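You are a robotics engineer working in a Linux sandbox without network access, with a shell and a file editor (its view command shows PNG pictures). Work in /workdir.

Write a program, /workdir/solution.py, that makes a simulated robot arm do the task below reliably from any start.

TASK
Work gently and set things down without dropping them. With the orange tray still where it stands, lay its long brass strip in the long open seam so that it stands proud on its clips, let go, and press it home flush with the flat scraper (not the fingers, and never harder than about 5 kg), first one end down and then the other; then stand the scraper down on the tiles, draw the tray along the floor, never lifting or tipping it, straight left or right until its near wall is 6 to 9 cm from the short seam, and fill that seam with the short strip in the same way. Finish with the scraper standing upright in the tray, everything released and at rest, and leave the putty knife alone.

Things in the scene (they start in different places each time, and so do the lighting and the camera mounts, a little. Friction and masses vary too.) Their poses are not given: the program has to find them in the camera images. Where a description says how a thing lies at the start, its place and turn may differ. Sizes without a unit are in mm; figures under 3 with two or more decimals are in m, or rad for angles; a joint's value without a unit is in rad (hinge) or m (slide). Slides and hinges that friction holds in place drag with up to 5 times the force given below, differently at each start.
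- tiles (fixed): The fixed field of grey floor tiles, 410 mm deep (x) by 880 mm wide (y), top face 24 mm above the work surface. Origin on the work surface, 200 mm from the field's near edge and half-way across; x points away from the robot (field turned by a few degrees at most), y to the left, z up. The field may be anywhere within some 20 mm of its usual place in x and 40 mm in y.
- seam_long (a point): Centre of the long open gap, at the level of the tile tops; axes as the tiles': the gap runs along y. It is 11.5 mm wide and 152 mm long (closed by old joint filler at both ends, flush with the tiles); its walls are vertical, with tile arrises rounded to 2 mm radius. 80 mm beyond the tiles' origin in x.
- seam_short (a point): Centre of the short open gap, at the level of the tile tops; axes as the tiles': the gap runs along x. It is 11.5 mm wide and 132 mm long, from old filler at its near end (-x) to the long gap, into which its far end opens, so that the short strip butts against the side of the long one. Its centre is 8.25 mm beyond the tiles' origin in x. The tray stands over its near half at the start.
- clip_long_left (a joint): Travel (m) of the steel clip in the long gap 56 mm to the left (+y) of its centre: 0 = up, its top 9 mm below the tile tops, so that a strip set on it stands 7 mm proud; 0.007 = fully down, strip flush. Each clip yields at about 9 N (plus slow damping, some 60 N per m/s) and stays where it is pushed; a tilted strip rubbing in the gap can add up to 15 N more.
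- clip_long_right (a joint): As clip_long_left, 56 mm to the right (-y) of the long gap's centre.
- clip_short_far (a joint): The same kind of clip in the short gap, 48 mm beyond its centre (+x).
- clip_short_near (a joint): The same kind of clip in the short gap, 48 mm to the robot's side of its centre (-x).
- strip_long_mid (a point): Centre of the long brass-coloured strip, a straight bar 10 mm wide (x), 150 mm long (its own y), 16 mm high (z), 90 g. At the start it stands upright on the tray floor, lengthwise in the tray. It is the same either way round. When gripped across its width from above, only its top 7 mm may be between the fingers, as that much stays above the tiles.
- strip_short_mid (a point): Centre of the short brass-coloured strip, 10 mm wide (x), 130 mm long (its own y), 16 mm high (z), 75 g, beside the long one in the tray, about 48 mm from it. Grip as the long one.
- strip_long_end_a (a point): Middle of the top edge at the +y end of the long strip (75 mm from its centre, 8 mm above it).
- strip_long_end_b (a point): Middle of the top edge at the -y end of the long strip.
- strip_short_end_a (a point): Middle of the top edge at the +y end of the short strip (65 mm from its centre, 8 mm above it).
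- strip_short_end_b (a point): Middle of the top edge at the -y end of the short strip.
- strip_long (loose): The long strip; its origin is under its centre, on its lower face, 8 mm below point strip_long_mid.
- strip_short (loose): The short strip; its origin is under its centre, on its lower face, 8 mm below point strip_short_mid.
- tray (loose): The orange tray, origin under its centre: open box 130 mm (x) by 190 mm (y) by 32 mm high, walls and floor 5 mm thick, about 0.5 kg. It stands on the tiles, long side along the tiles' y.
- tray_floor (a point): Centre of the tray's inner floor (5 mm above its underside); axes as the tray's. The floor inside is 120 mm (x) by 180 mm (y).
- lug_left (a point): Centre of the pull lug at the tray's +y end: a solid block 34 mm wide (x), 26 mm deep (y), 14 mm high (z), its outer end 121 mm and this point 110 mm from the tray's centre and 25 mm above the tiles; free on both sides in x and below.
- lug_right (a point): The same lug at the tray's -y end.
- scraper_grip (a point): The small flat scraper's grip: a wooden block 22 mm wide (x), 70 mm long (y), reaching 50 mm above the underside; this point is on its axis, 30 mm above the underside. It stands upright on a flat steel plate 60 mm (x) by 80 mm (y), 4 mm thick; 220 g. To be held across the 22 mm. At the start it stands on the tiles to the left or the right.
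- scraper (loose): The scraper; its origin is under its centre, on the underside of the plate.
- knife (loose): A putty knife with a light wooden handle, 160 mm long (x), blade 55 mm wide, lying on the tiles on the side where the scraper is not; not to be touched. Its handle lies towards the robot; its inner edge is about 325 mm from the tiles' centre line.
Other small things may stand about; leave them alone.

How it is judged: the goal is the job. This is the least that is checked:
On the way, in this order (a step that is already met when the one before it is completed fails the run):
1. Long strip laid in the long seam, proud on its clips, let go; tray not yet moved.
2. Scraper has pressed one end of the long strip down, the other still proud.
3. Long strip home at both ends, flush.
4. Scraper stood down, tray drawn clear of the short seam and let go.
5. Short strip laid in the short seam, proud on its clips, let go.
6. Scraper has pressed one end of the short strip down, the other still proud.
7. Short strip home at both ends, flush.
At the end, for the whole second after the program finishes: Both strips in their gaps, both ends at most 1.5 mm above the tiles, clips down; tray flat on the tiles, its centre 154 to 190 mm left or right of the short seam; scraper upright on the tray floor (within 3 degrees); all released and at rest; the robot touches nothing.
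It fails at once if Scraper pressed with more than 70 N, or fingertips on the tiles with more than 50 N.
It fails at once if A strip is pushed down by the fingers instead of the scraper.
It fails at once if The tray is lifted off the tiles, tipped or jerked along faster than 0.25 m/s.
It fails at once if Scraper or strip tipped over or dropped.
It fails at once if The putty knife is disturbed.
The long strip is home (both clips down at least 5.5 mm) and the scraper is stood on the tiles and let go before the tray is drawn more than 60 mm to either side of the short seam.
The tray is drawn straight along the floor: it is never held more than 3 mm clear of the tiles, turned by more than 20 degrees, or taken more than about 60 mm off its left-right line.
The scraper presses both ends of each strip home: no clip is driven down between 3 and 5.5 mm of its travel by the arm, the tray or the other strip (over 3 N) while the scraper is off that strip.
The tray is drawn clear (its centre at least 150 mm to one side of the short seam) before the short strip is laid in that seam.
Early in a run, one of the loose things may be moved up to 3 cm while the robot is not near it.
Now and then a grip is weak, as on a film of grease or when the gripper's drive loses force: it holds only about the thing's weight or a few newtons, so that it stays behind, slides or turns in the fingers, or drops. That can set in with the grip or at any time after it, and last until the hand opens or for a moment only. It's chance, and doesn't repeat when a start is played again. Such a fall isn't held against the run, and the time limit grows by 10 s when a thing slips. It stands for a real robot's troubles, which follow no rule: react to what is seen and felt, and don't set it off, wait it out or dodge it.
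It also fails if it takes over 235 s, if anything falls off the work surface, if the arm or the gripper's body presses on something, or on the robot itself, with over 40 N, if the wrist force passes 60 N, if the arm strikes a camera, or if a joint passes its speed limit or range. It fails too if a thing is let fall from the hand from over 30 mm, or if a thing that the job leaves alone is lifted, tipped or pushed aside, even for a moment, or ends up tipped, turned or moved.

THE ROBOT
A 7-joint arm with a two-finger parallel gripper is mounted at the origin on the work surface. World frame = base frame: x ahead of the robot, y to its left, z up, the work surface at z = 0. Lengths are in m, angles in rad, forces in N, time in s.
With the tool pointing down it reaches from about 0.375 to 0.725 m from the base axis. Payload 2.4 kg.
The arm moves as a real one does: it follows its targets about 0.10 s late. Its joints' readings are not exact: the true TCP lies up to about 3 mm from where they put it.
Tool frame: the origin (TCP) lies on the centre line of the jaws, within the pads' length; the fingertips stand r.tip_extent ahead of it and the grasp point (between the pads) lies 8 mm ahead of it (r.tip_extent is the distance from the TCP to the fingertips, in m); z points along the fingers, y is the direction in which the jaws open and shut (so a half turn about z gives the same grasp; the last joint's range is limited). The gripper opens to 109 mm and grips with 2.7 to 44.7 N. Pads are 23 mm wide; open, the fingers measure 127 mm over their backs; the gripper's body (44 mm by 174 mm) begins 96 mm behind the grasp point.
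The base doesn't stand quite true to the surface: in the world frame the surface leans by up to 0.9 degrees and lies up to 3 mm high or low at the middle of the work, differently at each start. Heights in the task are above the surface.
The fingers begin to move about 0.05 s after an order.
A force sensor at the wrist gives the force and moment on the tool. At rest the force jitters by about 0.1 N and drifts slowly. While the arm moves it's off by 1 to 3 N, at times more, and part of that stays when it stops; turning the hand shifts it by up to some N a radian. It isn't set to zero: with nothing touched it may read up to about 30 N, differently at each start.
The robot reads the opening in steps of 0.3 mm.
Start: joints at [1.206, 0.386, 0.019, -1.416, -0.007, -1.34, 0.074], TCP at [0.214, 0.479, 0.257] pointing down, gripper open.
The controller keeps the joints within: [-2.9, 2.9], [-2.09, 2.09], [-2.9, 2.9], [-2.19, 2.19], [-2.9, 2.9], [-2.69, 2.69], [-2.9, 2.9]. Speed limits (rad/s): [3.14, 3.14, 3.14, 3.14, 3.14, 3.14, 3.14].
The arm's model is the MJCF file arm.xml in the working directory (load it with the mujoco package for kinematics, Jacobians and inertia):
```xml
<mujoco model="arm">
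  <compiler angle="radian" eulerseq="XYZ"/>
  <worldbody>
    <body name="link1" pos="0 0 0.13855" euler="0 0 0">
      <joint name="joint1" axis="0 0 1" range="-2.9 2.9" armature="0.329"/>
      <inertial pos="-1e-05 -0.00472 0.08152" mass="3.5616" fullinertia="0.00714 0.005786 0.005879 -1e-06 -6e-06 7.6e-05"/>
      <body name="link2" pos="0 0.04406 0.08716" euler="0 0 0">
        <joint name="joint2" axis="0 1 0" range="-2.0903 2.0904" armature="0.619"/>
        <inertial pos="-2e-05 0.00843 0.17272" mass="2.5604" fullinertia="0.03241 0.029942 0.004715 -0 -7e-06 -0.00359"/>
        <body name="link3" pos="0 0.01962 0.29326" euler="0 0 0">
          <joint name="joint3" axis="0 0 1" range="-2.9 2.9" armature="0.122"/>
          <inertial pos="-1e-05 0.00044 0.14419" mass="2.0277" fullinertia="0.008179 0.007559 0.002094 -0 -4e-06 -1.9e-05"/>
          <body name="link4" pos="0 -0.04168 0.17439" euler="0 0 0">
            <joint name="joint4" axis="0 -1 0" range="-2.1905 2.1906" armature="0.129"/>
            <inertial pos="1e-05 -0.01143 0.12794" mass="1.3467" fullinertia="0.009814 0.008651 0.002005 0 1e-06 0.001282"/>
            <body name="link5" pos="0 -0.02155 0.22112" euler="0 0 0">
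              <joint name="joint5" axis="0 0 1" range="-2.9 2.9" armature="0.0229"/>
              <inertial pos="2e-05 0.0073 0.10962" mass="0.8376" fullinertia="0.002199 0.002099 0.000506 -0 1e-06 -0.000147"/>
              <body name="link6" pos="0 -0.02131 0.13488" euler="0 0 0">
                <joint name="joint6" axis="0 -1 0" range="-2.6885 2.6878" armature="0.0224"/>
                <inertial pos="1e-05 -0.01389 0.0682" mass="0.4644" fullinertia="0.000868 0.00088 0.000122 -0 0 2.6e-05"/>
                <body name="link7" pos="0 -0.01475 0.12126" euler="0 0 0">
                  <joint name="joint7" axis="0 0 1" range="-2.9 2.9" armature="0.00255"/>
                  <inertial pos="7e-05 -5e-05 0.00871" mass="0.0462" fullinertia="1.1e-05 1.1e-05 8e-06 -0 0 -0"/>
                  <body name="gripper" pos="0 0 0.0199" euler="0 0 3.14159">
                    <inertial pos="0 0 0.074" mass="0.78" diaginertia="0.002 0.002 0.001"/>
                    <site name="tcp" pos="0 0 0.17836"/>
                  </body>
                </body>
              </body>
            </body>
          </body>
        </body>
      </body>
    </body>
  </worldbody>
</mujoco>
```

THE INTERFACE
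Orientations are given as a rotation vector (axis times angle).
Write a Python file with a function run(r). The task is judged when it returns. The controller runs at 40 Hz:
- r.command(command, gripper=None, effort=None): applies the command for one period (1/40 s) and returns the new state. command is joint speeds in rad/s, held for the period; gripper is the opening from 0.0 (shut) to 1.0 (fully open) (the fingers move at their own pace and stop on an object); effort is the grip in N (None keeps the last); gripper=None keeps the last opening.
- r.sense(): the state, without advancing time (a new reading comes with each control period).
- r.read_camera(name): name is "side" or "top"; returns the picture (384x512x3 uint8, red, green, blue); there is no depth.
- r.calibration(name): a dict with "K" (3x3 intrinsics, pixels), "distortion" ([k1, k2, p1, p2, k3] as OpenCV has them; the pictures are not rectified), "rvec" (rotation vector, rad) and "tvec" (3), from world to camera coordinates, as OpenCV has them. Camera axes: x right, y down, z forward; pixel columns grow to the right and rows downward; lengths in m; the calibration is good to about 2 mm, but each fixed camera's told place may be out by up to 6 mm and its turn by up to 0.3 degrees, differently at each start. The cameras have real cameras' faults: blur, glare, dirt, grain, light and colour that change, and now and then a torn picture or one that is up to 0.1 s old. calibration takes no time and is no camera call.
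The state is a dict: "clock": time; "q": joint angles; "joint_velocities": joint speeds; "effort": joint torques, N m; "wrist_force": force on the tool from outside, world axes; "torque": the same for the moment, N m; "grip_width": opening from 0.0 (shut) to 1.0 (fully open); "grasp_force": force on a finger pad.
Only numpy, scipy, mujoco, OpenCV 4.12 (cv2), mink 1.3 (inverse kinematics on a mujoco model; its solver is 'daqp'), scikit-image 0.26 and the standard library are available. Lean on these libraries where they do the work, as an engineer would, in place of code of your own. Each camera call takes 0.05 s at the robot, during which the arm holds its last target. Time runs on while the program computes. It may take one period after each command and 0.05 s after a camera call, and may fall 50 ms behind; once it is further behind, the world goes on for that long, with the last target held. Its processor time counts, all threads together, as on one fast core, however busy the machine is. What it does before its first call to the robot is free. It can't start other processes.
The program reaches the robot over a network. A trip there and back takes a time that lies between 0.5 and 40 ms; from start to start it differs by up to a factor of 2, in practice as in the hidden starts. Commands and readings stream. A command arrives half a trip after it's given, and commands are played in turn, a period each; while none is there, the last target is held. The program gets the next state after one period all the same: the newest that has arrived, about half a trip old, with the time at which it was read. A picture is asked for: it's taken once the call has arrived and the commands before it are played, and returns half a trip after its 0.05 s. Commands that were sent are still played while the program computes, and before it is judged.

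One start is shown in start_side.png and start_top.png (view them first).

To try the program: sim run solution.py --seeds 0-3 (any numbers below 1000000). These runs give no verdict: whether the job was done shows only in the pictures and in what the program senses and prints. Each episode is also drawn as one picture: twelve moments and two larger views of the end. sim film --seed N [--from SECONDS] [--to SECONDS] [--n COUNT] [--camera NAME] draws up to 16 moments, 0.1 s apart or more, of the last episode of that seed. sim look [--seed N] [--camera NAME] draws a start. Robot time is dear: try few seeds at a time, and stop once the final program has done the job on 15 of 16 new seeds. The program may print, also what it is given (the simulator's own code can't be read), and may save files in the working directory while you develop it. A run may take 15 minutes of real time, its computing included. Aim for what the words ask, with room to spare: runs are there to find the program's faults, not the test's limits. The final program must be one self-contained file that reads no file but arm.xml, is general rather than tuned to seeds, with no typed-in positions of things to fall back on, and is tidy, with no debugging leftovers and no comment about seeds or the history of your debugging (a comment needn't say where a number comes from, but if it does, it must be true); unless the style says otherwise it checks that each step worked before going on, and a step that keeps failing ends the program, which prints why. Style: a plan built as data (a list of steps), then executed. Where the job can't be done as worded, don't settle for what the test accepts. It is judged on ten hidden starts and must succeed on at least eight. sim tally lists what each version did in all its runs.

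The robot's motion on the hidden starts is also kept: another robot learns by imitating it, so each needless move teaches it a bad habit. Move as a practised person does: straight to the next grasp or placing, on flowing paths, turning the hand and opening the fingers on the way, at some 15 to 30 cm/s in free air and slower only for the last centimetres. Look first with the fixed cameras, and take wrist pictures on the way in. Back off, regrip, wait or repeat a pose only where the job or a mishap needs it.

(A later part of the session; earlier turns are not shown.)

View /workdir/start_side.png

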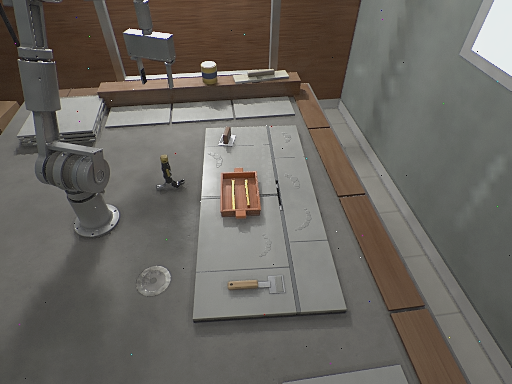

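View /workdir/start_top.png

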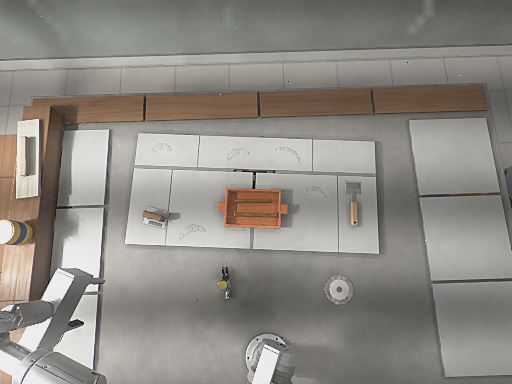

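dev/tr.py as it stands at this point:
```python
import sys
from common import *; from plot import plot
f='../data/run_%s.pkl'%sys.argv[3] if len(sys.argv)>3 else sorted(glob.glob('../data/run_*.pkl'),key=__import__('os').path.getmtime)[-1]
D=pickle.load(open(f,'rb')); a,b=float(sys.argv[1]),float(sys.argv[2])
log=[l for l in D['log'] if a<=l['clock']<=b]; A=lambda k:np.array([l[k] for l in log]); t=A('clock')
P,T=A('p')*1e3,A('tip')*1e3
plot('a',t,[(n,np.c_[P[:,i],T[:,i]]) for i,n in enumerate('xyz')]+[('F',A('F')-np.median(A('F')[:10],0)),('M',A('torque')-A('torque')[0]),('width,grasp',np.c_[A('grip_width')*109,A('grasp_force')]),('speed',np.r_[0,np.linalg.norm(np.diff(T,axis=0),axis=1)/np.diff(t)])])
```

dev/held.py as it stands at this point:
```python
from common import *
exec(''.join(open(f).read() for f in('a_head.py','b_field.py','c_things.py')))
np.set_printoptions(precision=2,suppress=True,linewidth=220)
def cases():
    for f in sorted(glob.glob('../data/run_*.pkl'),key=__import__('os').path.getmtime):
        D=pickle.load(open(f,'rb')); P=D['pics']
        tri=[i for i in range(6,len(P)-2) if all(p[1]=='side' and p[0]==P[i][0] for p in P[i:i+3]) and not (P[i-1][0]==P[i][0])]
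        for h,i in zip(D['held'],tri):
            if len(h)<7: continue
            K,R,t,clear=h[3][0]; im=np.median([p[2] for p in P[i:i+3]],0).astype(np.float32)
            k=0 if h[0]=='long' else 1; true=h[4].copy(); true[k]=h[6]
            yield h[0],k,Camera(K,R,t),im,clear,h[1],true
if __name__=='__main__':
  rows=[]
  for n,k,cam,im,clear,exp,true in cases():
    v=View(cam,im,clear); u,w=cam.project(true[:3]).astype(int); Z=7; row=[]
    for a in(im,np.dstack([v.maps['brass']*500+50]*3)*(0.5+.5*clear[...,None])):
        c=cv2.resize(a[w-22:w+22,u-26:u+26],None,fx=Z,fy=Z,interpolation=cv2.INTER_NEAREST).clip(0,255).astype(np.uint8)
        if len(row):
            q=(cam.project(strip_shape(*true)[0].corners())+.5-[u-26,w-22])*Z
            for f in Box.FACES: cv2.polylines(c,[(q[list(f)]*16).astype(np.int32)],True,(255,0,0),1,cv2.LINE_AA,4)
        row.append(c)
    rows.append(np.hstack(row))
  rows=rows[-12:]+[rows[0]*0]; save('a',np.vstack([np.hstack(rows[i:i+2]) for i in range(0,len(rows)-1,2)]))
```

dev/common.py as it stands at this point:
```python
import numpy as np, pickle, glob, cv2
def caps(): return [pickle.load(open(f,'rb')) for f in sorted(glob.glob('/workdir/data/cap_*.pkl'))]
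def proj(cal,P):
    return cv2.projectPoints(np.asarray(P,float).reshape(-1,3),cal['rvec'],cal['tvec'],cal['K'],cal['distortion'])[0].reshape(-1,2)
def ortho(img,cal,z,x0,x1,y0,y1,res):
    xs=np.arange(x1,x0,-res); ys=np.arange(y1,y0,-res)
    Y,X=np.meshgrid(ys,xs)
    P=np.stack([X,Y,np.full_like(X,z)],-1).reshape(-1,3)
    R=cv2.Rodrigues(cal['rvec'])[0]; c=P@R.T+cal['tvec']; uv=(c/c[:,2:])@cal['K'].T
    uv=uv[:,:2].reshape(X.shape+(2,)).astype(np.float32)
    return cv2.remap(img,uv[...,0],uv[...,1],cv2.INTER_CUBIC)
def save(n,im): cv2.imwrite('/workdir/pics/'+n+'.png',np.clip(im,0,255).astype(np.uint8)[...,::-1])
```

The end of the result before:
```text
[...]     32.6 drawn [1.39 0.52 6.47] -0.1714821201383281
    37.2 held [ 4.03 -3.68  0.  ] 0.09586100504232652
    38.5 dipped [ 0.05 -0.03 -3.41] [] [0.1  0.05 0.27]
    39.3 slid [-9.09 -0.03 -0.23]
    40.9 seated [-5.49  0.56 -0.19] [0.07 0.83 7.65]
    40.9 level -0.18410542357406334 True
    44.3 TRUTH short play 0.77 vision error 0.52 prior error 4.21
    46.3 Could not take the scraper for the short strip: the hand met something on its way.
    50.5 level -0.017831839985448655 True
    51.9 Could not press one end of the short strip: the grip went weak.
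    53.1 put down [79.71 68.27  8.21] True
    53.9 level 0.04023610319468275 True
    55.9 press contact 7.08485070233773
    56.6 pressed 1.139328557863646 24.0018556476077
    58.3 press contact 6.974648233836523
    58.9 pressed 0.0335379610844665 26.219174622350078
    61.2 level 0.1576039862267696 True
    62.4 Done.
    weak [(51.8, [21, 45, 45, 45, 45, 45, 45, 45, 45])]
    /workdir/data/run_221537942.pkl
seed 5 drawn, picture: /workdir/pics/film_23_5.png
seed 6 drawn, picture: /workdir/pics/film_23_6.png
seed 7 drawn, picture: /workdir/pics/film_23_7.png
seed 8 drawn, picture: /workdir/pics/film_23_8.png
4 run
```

```bash
cd /workdir/dev; python tr.py 42.2 45 221532708; cat > v9.py <<'E'
from held import *
import held
C=list(cases())
def myfit(cam,maps,clear,true,k,blur,ridge,freeblur=False,margin=4):
    near=np.zeros_like(clear); strip_shape(*true)[0].paint(cam,near,1)
    r,c=np.nonzero(cv2.dilate(near,np.ones((2*margin+1,)*2,np.uint8))&clear); px=np.c_[c,r].astype(float); Y=np.array([m[r,c] for m in maps]).T
    def res(x):
        p=true.copy(); p[:2]+=x[:2]*1e-3; b=strip_shape(*p)[0]
        quads=cam.project(b.corners())[np.array(b.FACES)]; eye=(cam.centre-b.centre)@b.R/b.size
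        quads=quads[np.stack([eye<-.5,eye>.5],1).ravel()]; e=np.roll(quads,-1,1)-quads; n=e[...,::-1]*[1,-1]/np.linalg.norm(e,axis=2,keepdims=True)
        ins=expit((n@px.T-(n*quads).sum(2)[...,None])/(blur*np.exp(x[2]*freeblur))); F=np.maximum(ins[:,:2]+ins[:,2:]-1,0).prod(1)
        A=np.vstack([np.ones(len(px)),F.sum(0),F]).T; t=np.linalg.solve(A.T@A+np.diag([1e-6,1e-6]+[ridge]*len(F)),A.T@Y)
        return np.r_[((A@t-Y)/Y.std(0)*5).ravel(),x*.2]
    s=min((least_squares(res,np.r_[np.eye(2)[k]*d,0.],method='lm') for d in(-2,0,2)),key=lambda s:s.cost); return s.x[k],blur*np.exp(s.x[2]*freeblur)
for name,kw,ms in [('base',dict(blur=.4,ridge=.3),['brass']),('r0',dict(blur=.4,ridge=.01),['brass']),('b.25',dict(blur=.25,ridge=.3),['brass']),('b.2r0',dict(blur=.2,ridge=.01),['brass']),('free',dict(blur=.3,ridge=.05,freeblur=True),['brass']),('rb free',dict(blur=.3,ridge=.05,freeblur=True),['rb']),('both',dict(blur=.25,ridge=.05),['rb','brass','wood']),('wood',dict(blur=.25,ridge=.05),['wood'])]:
    out={0:[],1:[]};bl=[]
    for n,k,cam,im,clear,exp,true in C:
        if abs(true[k]-exp[k])>.012: continue
        v=View(cam,im,clear); t=np.median(cam.sample(im,grid(np.arange(-.19,.2,.02),np.arange(-.42,.42,.02),0)).reshape(-1,3),0); v.maps['rb']=im[...,0]/t[0]-im[...,2]/t[2]
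        e,b=myfit(cam,[v.maps[m] for m in ms],clear,true,k,**kw); out[k].append(e); bl.append(b)
    print(name,np.array(out[0]),np.array(out[1]),np.round([np.mean(out[0]),np.std(out[0]),np.mean(out[1]),np.std(out[1]),np.mean(bl)],2))
E
python v9.py; cp ../pics/a.png ../pics/b.png; python held.py
```

View /workdir/pics/b.png

View /workdir/pics/a.png

```text
base [-0.96 -1.24 -0.25 -1.26  3.37 -1.44 -1.03 -2.16] [2.52 0.67 1.44 0.85 0.52] [-0.62  1.59  1.2   0.73  0.4 ]
r0 [-0.97 -1.25 -0.25 -1.27  3.38 -1.45 -1.03 -2.16] [2.51 0.65 1.44 0.85 0.51] [-0.62  1.59  1.19  0.73  0.4 ]
b.25 [-0.66 -0.92 -0.06 -0.95  2.75 -1.08 -0.61 -1.89] [1.86 0.73 1.22 0.81 0.68] [-0.43  1.3   1.06  0.44  0.25]
b.2r0 [-0.56 -0.8  -0.03 -0.85 -1.78 -1.02 -0.45 -1.8 ] [1.71 0.67 1.24 0.84 0.7 ] [-0.91  0.58  1.03  0.4   0.2 ]
free [-0.82 -1.17 -0.07 -1.13  3.31 -1.29 -0.92 -1.97] [2.51 0.72 1.28 0.82 0.6 ] [-0.51  1.53  1.19  0.7   0.34]
rb free [-0.8  -1.01  0.44 -0.76 -1.93 -1.37 -0.62 -1.65] [1.7  1.93 0.05 0.65 0.96] [-0.96  0.68  1.06  0.69  0.35]
both [-0.64 -0.65 -0.12 -0.59 -1.28 -1.09 -0.14 -1.33] [1.41 1.66 0.84 0.66 1.36] [-0.73  0.44  1.18  0.38  0.25]
wood [-0.58  0.01 -0.92  0.63 -0.4  -1.13  0.29 -0.66] [0.94 2.64 1.11 0.57 3.3 ] [-0.35  0.57  1.71  1.06  0.25]
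```

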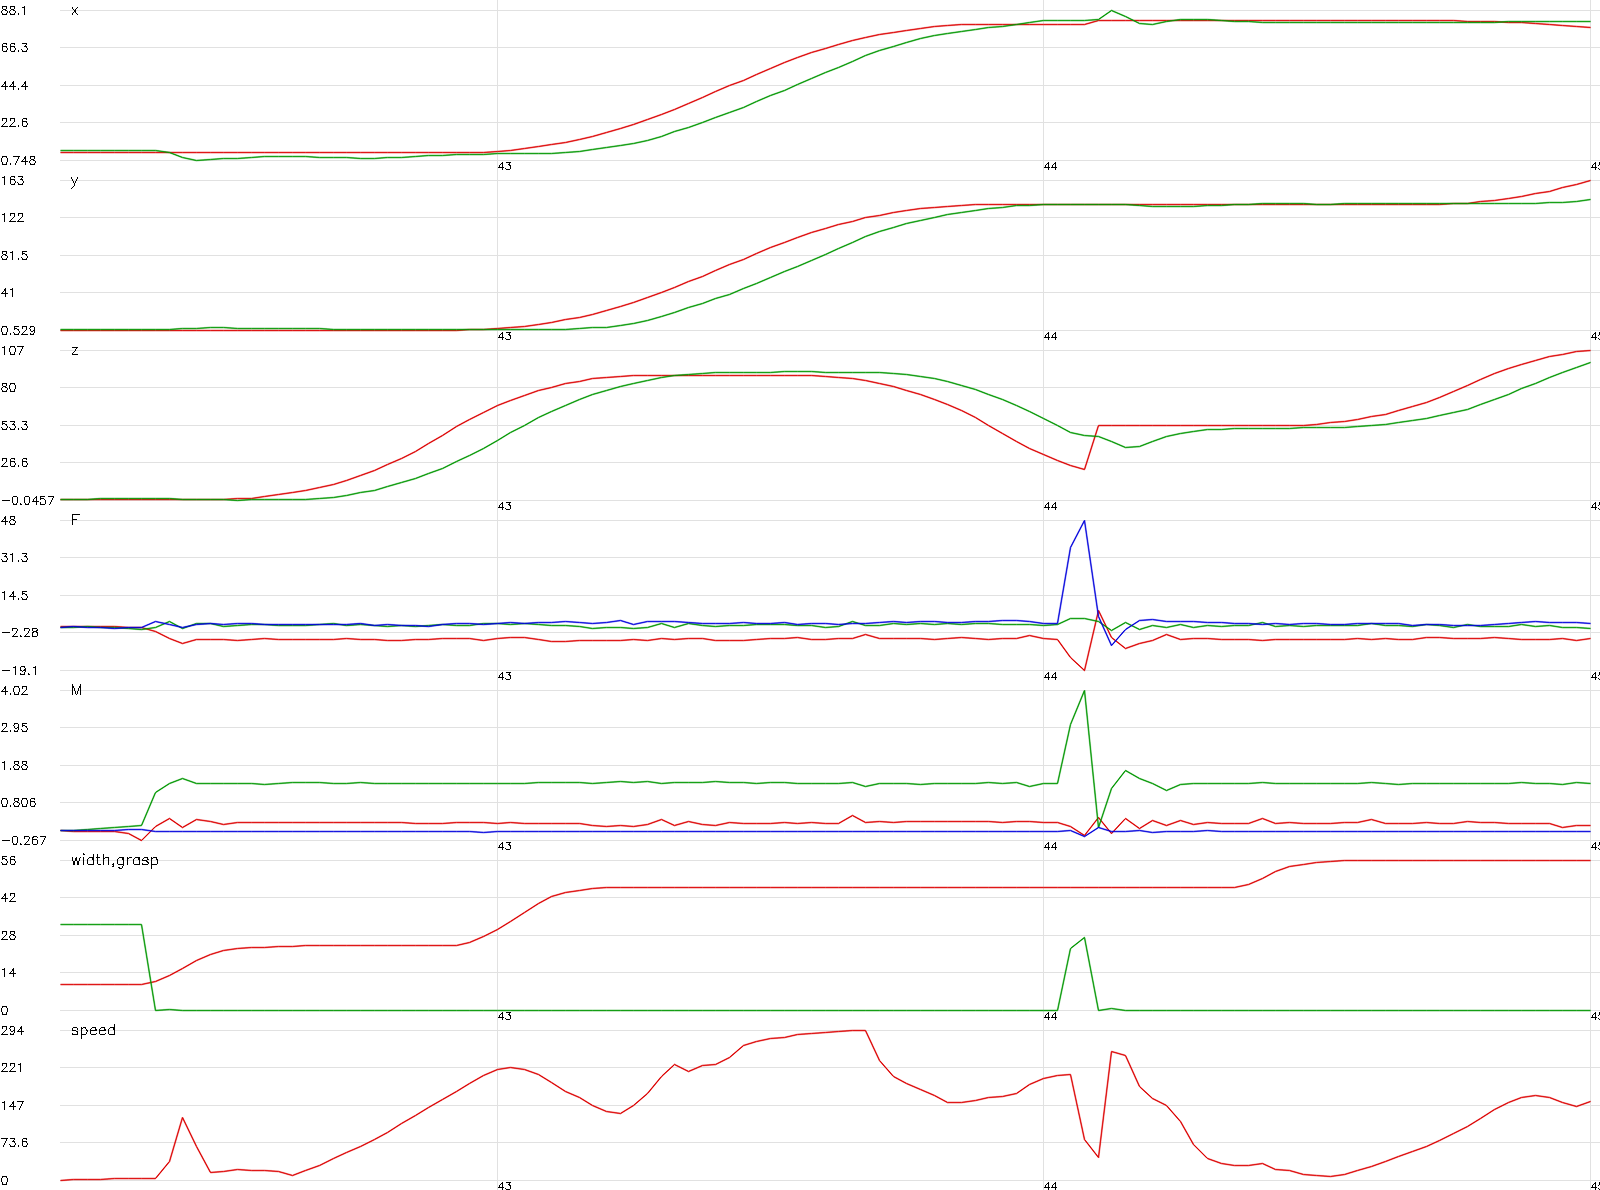

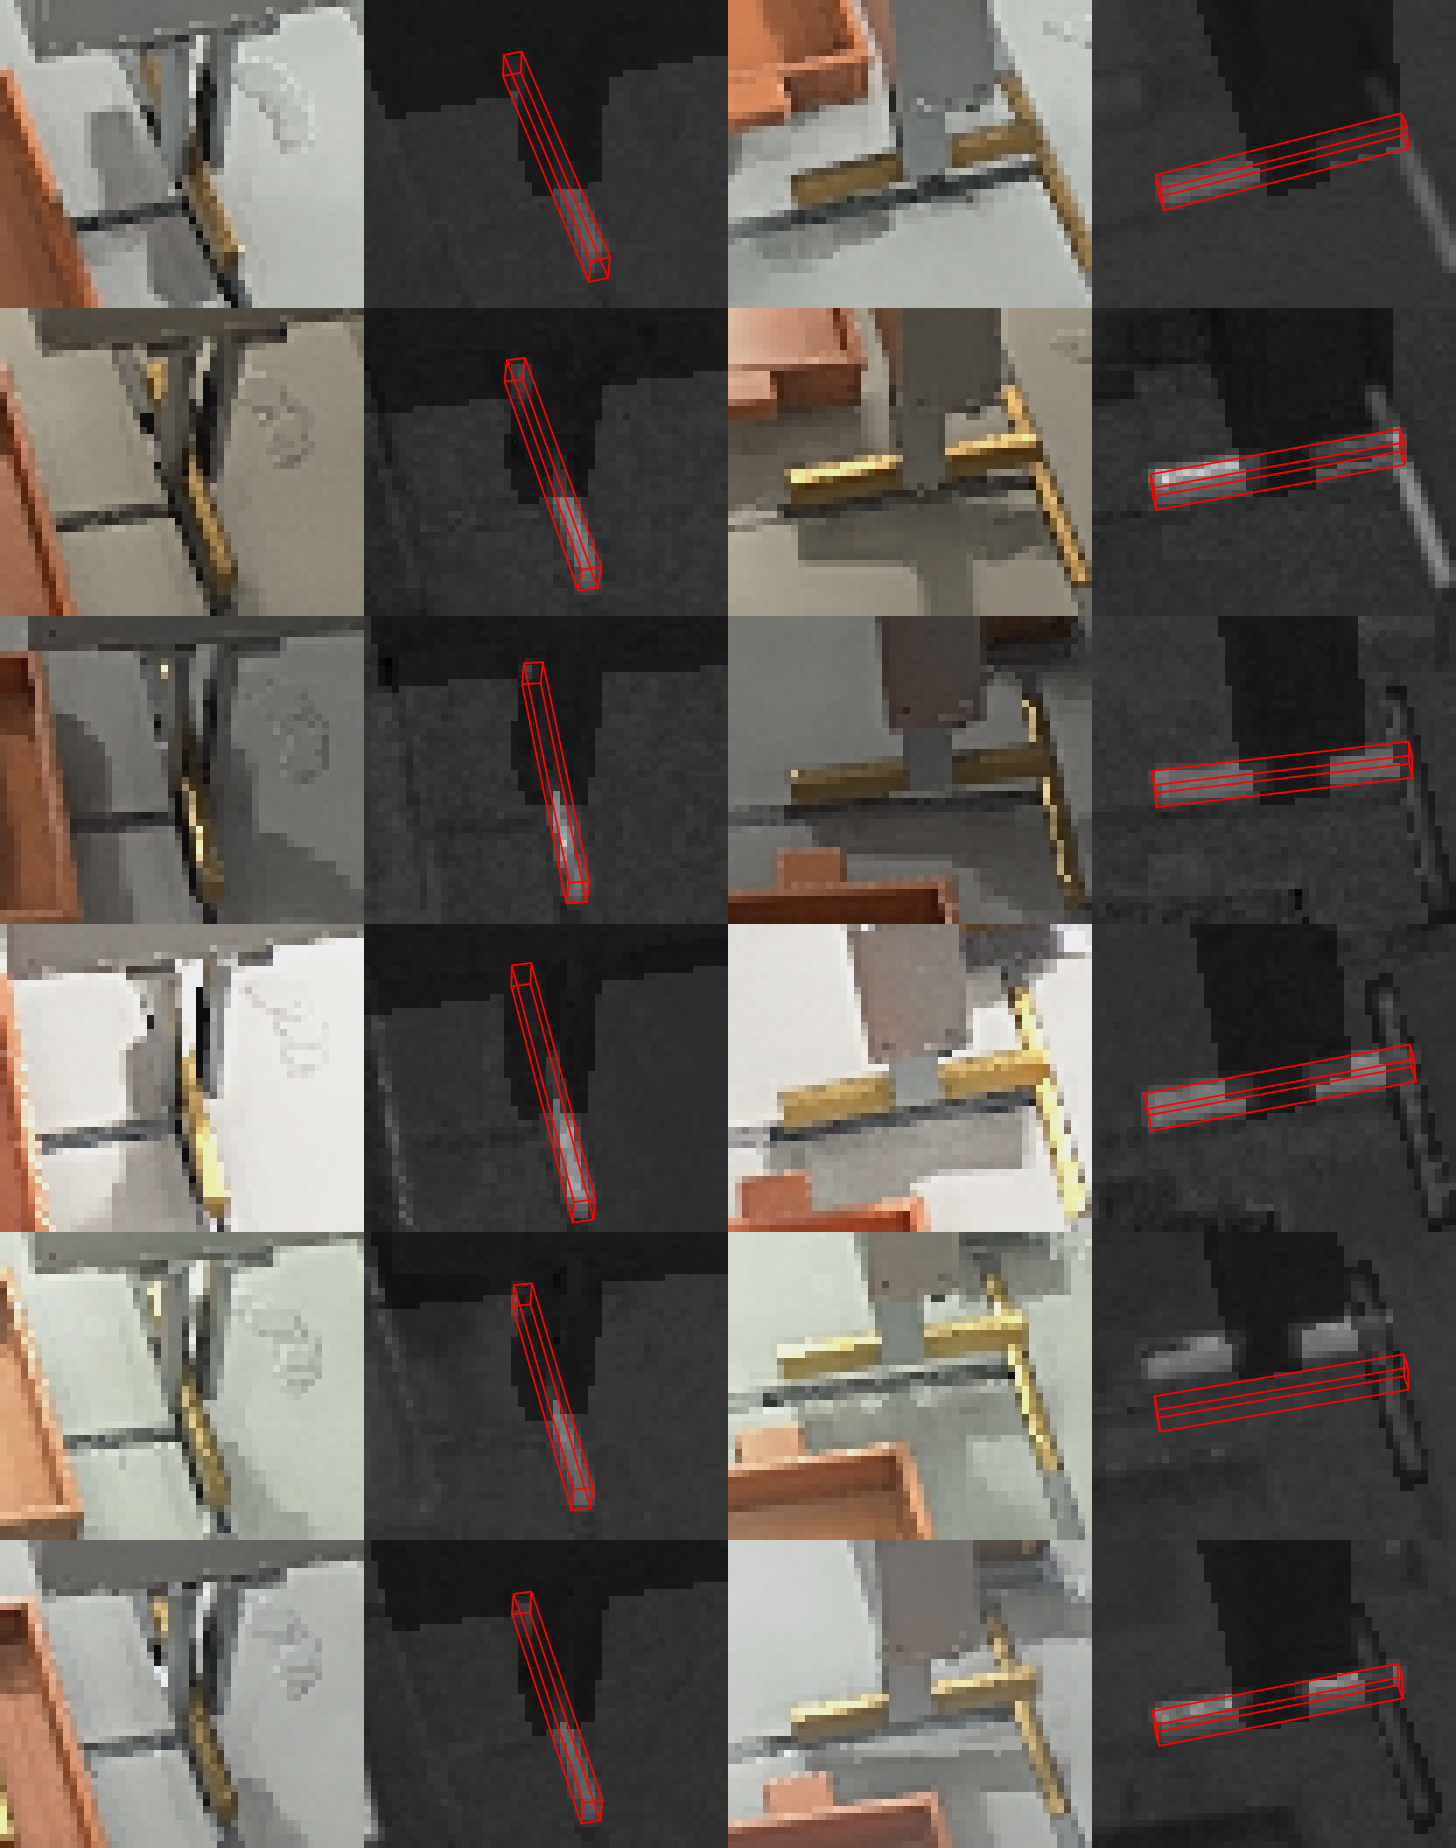

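```bash
cd /workdir; sim film --seed 5 --from 24.6 --to 26.4 --n 8 --camera side; cd dev; python tr.py 24 27.5 221532708; python - <<'E'
from common import *
D=pickle.load(open('../data/run_221532708.pkl','rb')); P=D['pics']
print([(round(p[0],1),p[1]) for p in P])
save('b',np.hstack([cv2.resize(p[2][120:300,150:380],None,fx=2.2,fy=2.2) for p in P if p[1]=='top' and p[0]>24][:4]))
print([(round(l['clock'],1),round(l['yaw'],2)) for l in D['log'][::40]])
E
```

View /workdir/pics/b.png

View /workdir/pics/a.png

```text
picture: /workdir/pics/part_2_5.png
[(0, 'top'), (0, 'top'), (0, 'top'), (0, 'side'), (0, 'side'), (0, 'side'), (3.4, 'top'), (3.4, 'side'), (8.0, 'side'), (8.0, 'side'), (8.0, 'side'), (14.5, 'top'), (14.5, 'side'), (24.9, 'top'), (24.9, 'side'), (30.3, 'top'), (30.3, 'side'), (35.0, 'side'), (35.0, 'side'), (35.0, 'side'), (46.1, 'top'), (46.1, 'top'), (46.1, 'top'), (46.1, 'side'), (46.1, 'side'), (46.1, 'side'), (57.5, 'top'), (57.5, 'side')]
[(0.6, np.float64(-0.38)), (1.6, np.float64(-0.29)), (2.6, np.float64(-0.08)), (3.7, np.float64(-0.05)), (4.7, np.float64(-0.05)), (5.7, np.float64(-0.05)), (6.7, np.float64(-0.03)), (7.7, np.float64(0.0)), (8.9, np.float64(0.0)), (9.9, np.float64(0.0)), (10.9, np.float64(0.0)), (11.9, np.float64(0.0)), (12.9, np.float64(0.0)), (13.9, np.float64(0.0)), (15.0, np.float64(-0.0)), (16.0, np.float64(-1.03)), (17.0, np.float64(-1.52)), (18.0, np.float64(-1.52)), (19.0, np.float64(-1.57)), (20.0, np.float64(-1.57)), (21.0, np.float64(-1.57)), (22.0, np.float64(-1.57)), (23.0, np.float64(-1.57)), (24.0, np.float64(-1.57)), (25.1, np.float64(-1.57)), (26.1, np.float64(-0.94)), (27.1, np.float64(-0.04)), (28.1, np.float64(-0.04)), (29.1, np.float64(-0.04)), (30.1, np.float64(-0.04)), (31.2, np.float64(-0.02)), (32.2, np.float64(-0.02)), (33.2, np.float64(-0.19)), (34.2, np.float64(-1.46)), (35.4, np.float64(-1.57)), (36.4, np.float64(-1.57)), (37.4, np.float64(-1.57)), (38.4, np.float64(-1.57)), (39.4, np.float64(-1.57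)), (40.4, np.float64(-1.57)), (41.4, np.float64(-1.57)), (42.4, np.float64(-1.57)), (43.4, np.float64(-1.57)), (44.4, np.float64(-1.57)), (45.4, np.float64(-1.57)), (46.7, np.float64(-1.57)), (47.7, np.float64(-1.56)), (48.7, np.float64(-1.56)), (49.7, np.float64(-0.98)), (50.7, np.float64(0.0)), (51.7, np.float64(0.0)), (52.7, np.float64(0.0)), (53.7, np.float64(0.0)), (54.7, np.float64(0.0)), (55.7, np.float64(0.0)), (56.7, np.float64(0.0))]
```

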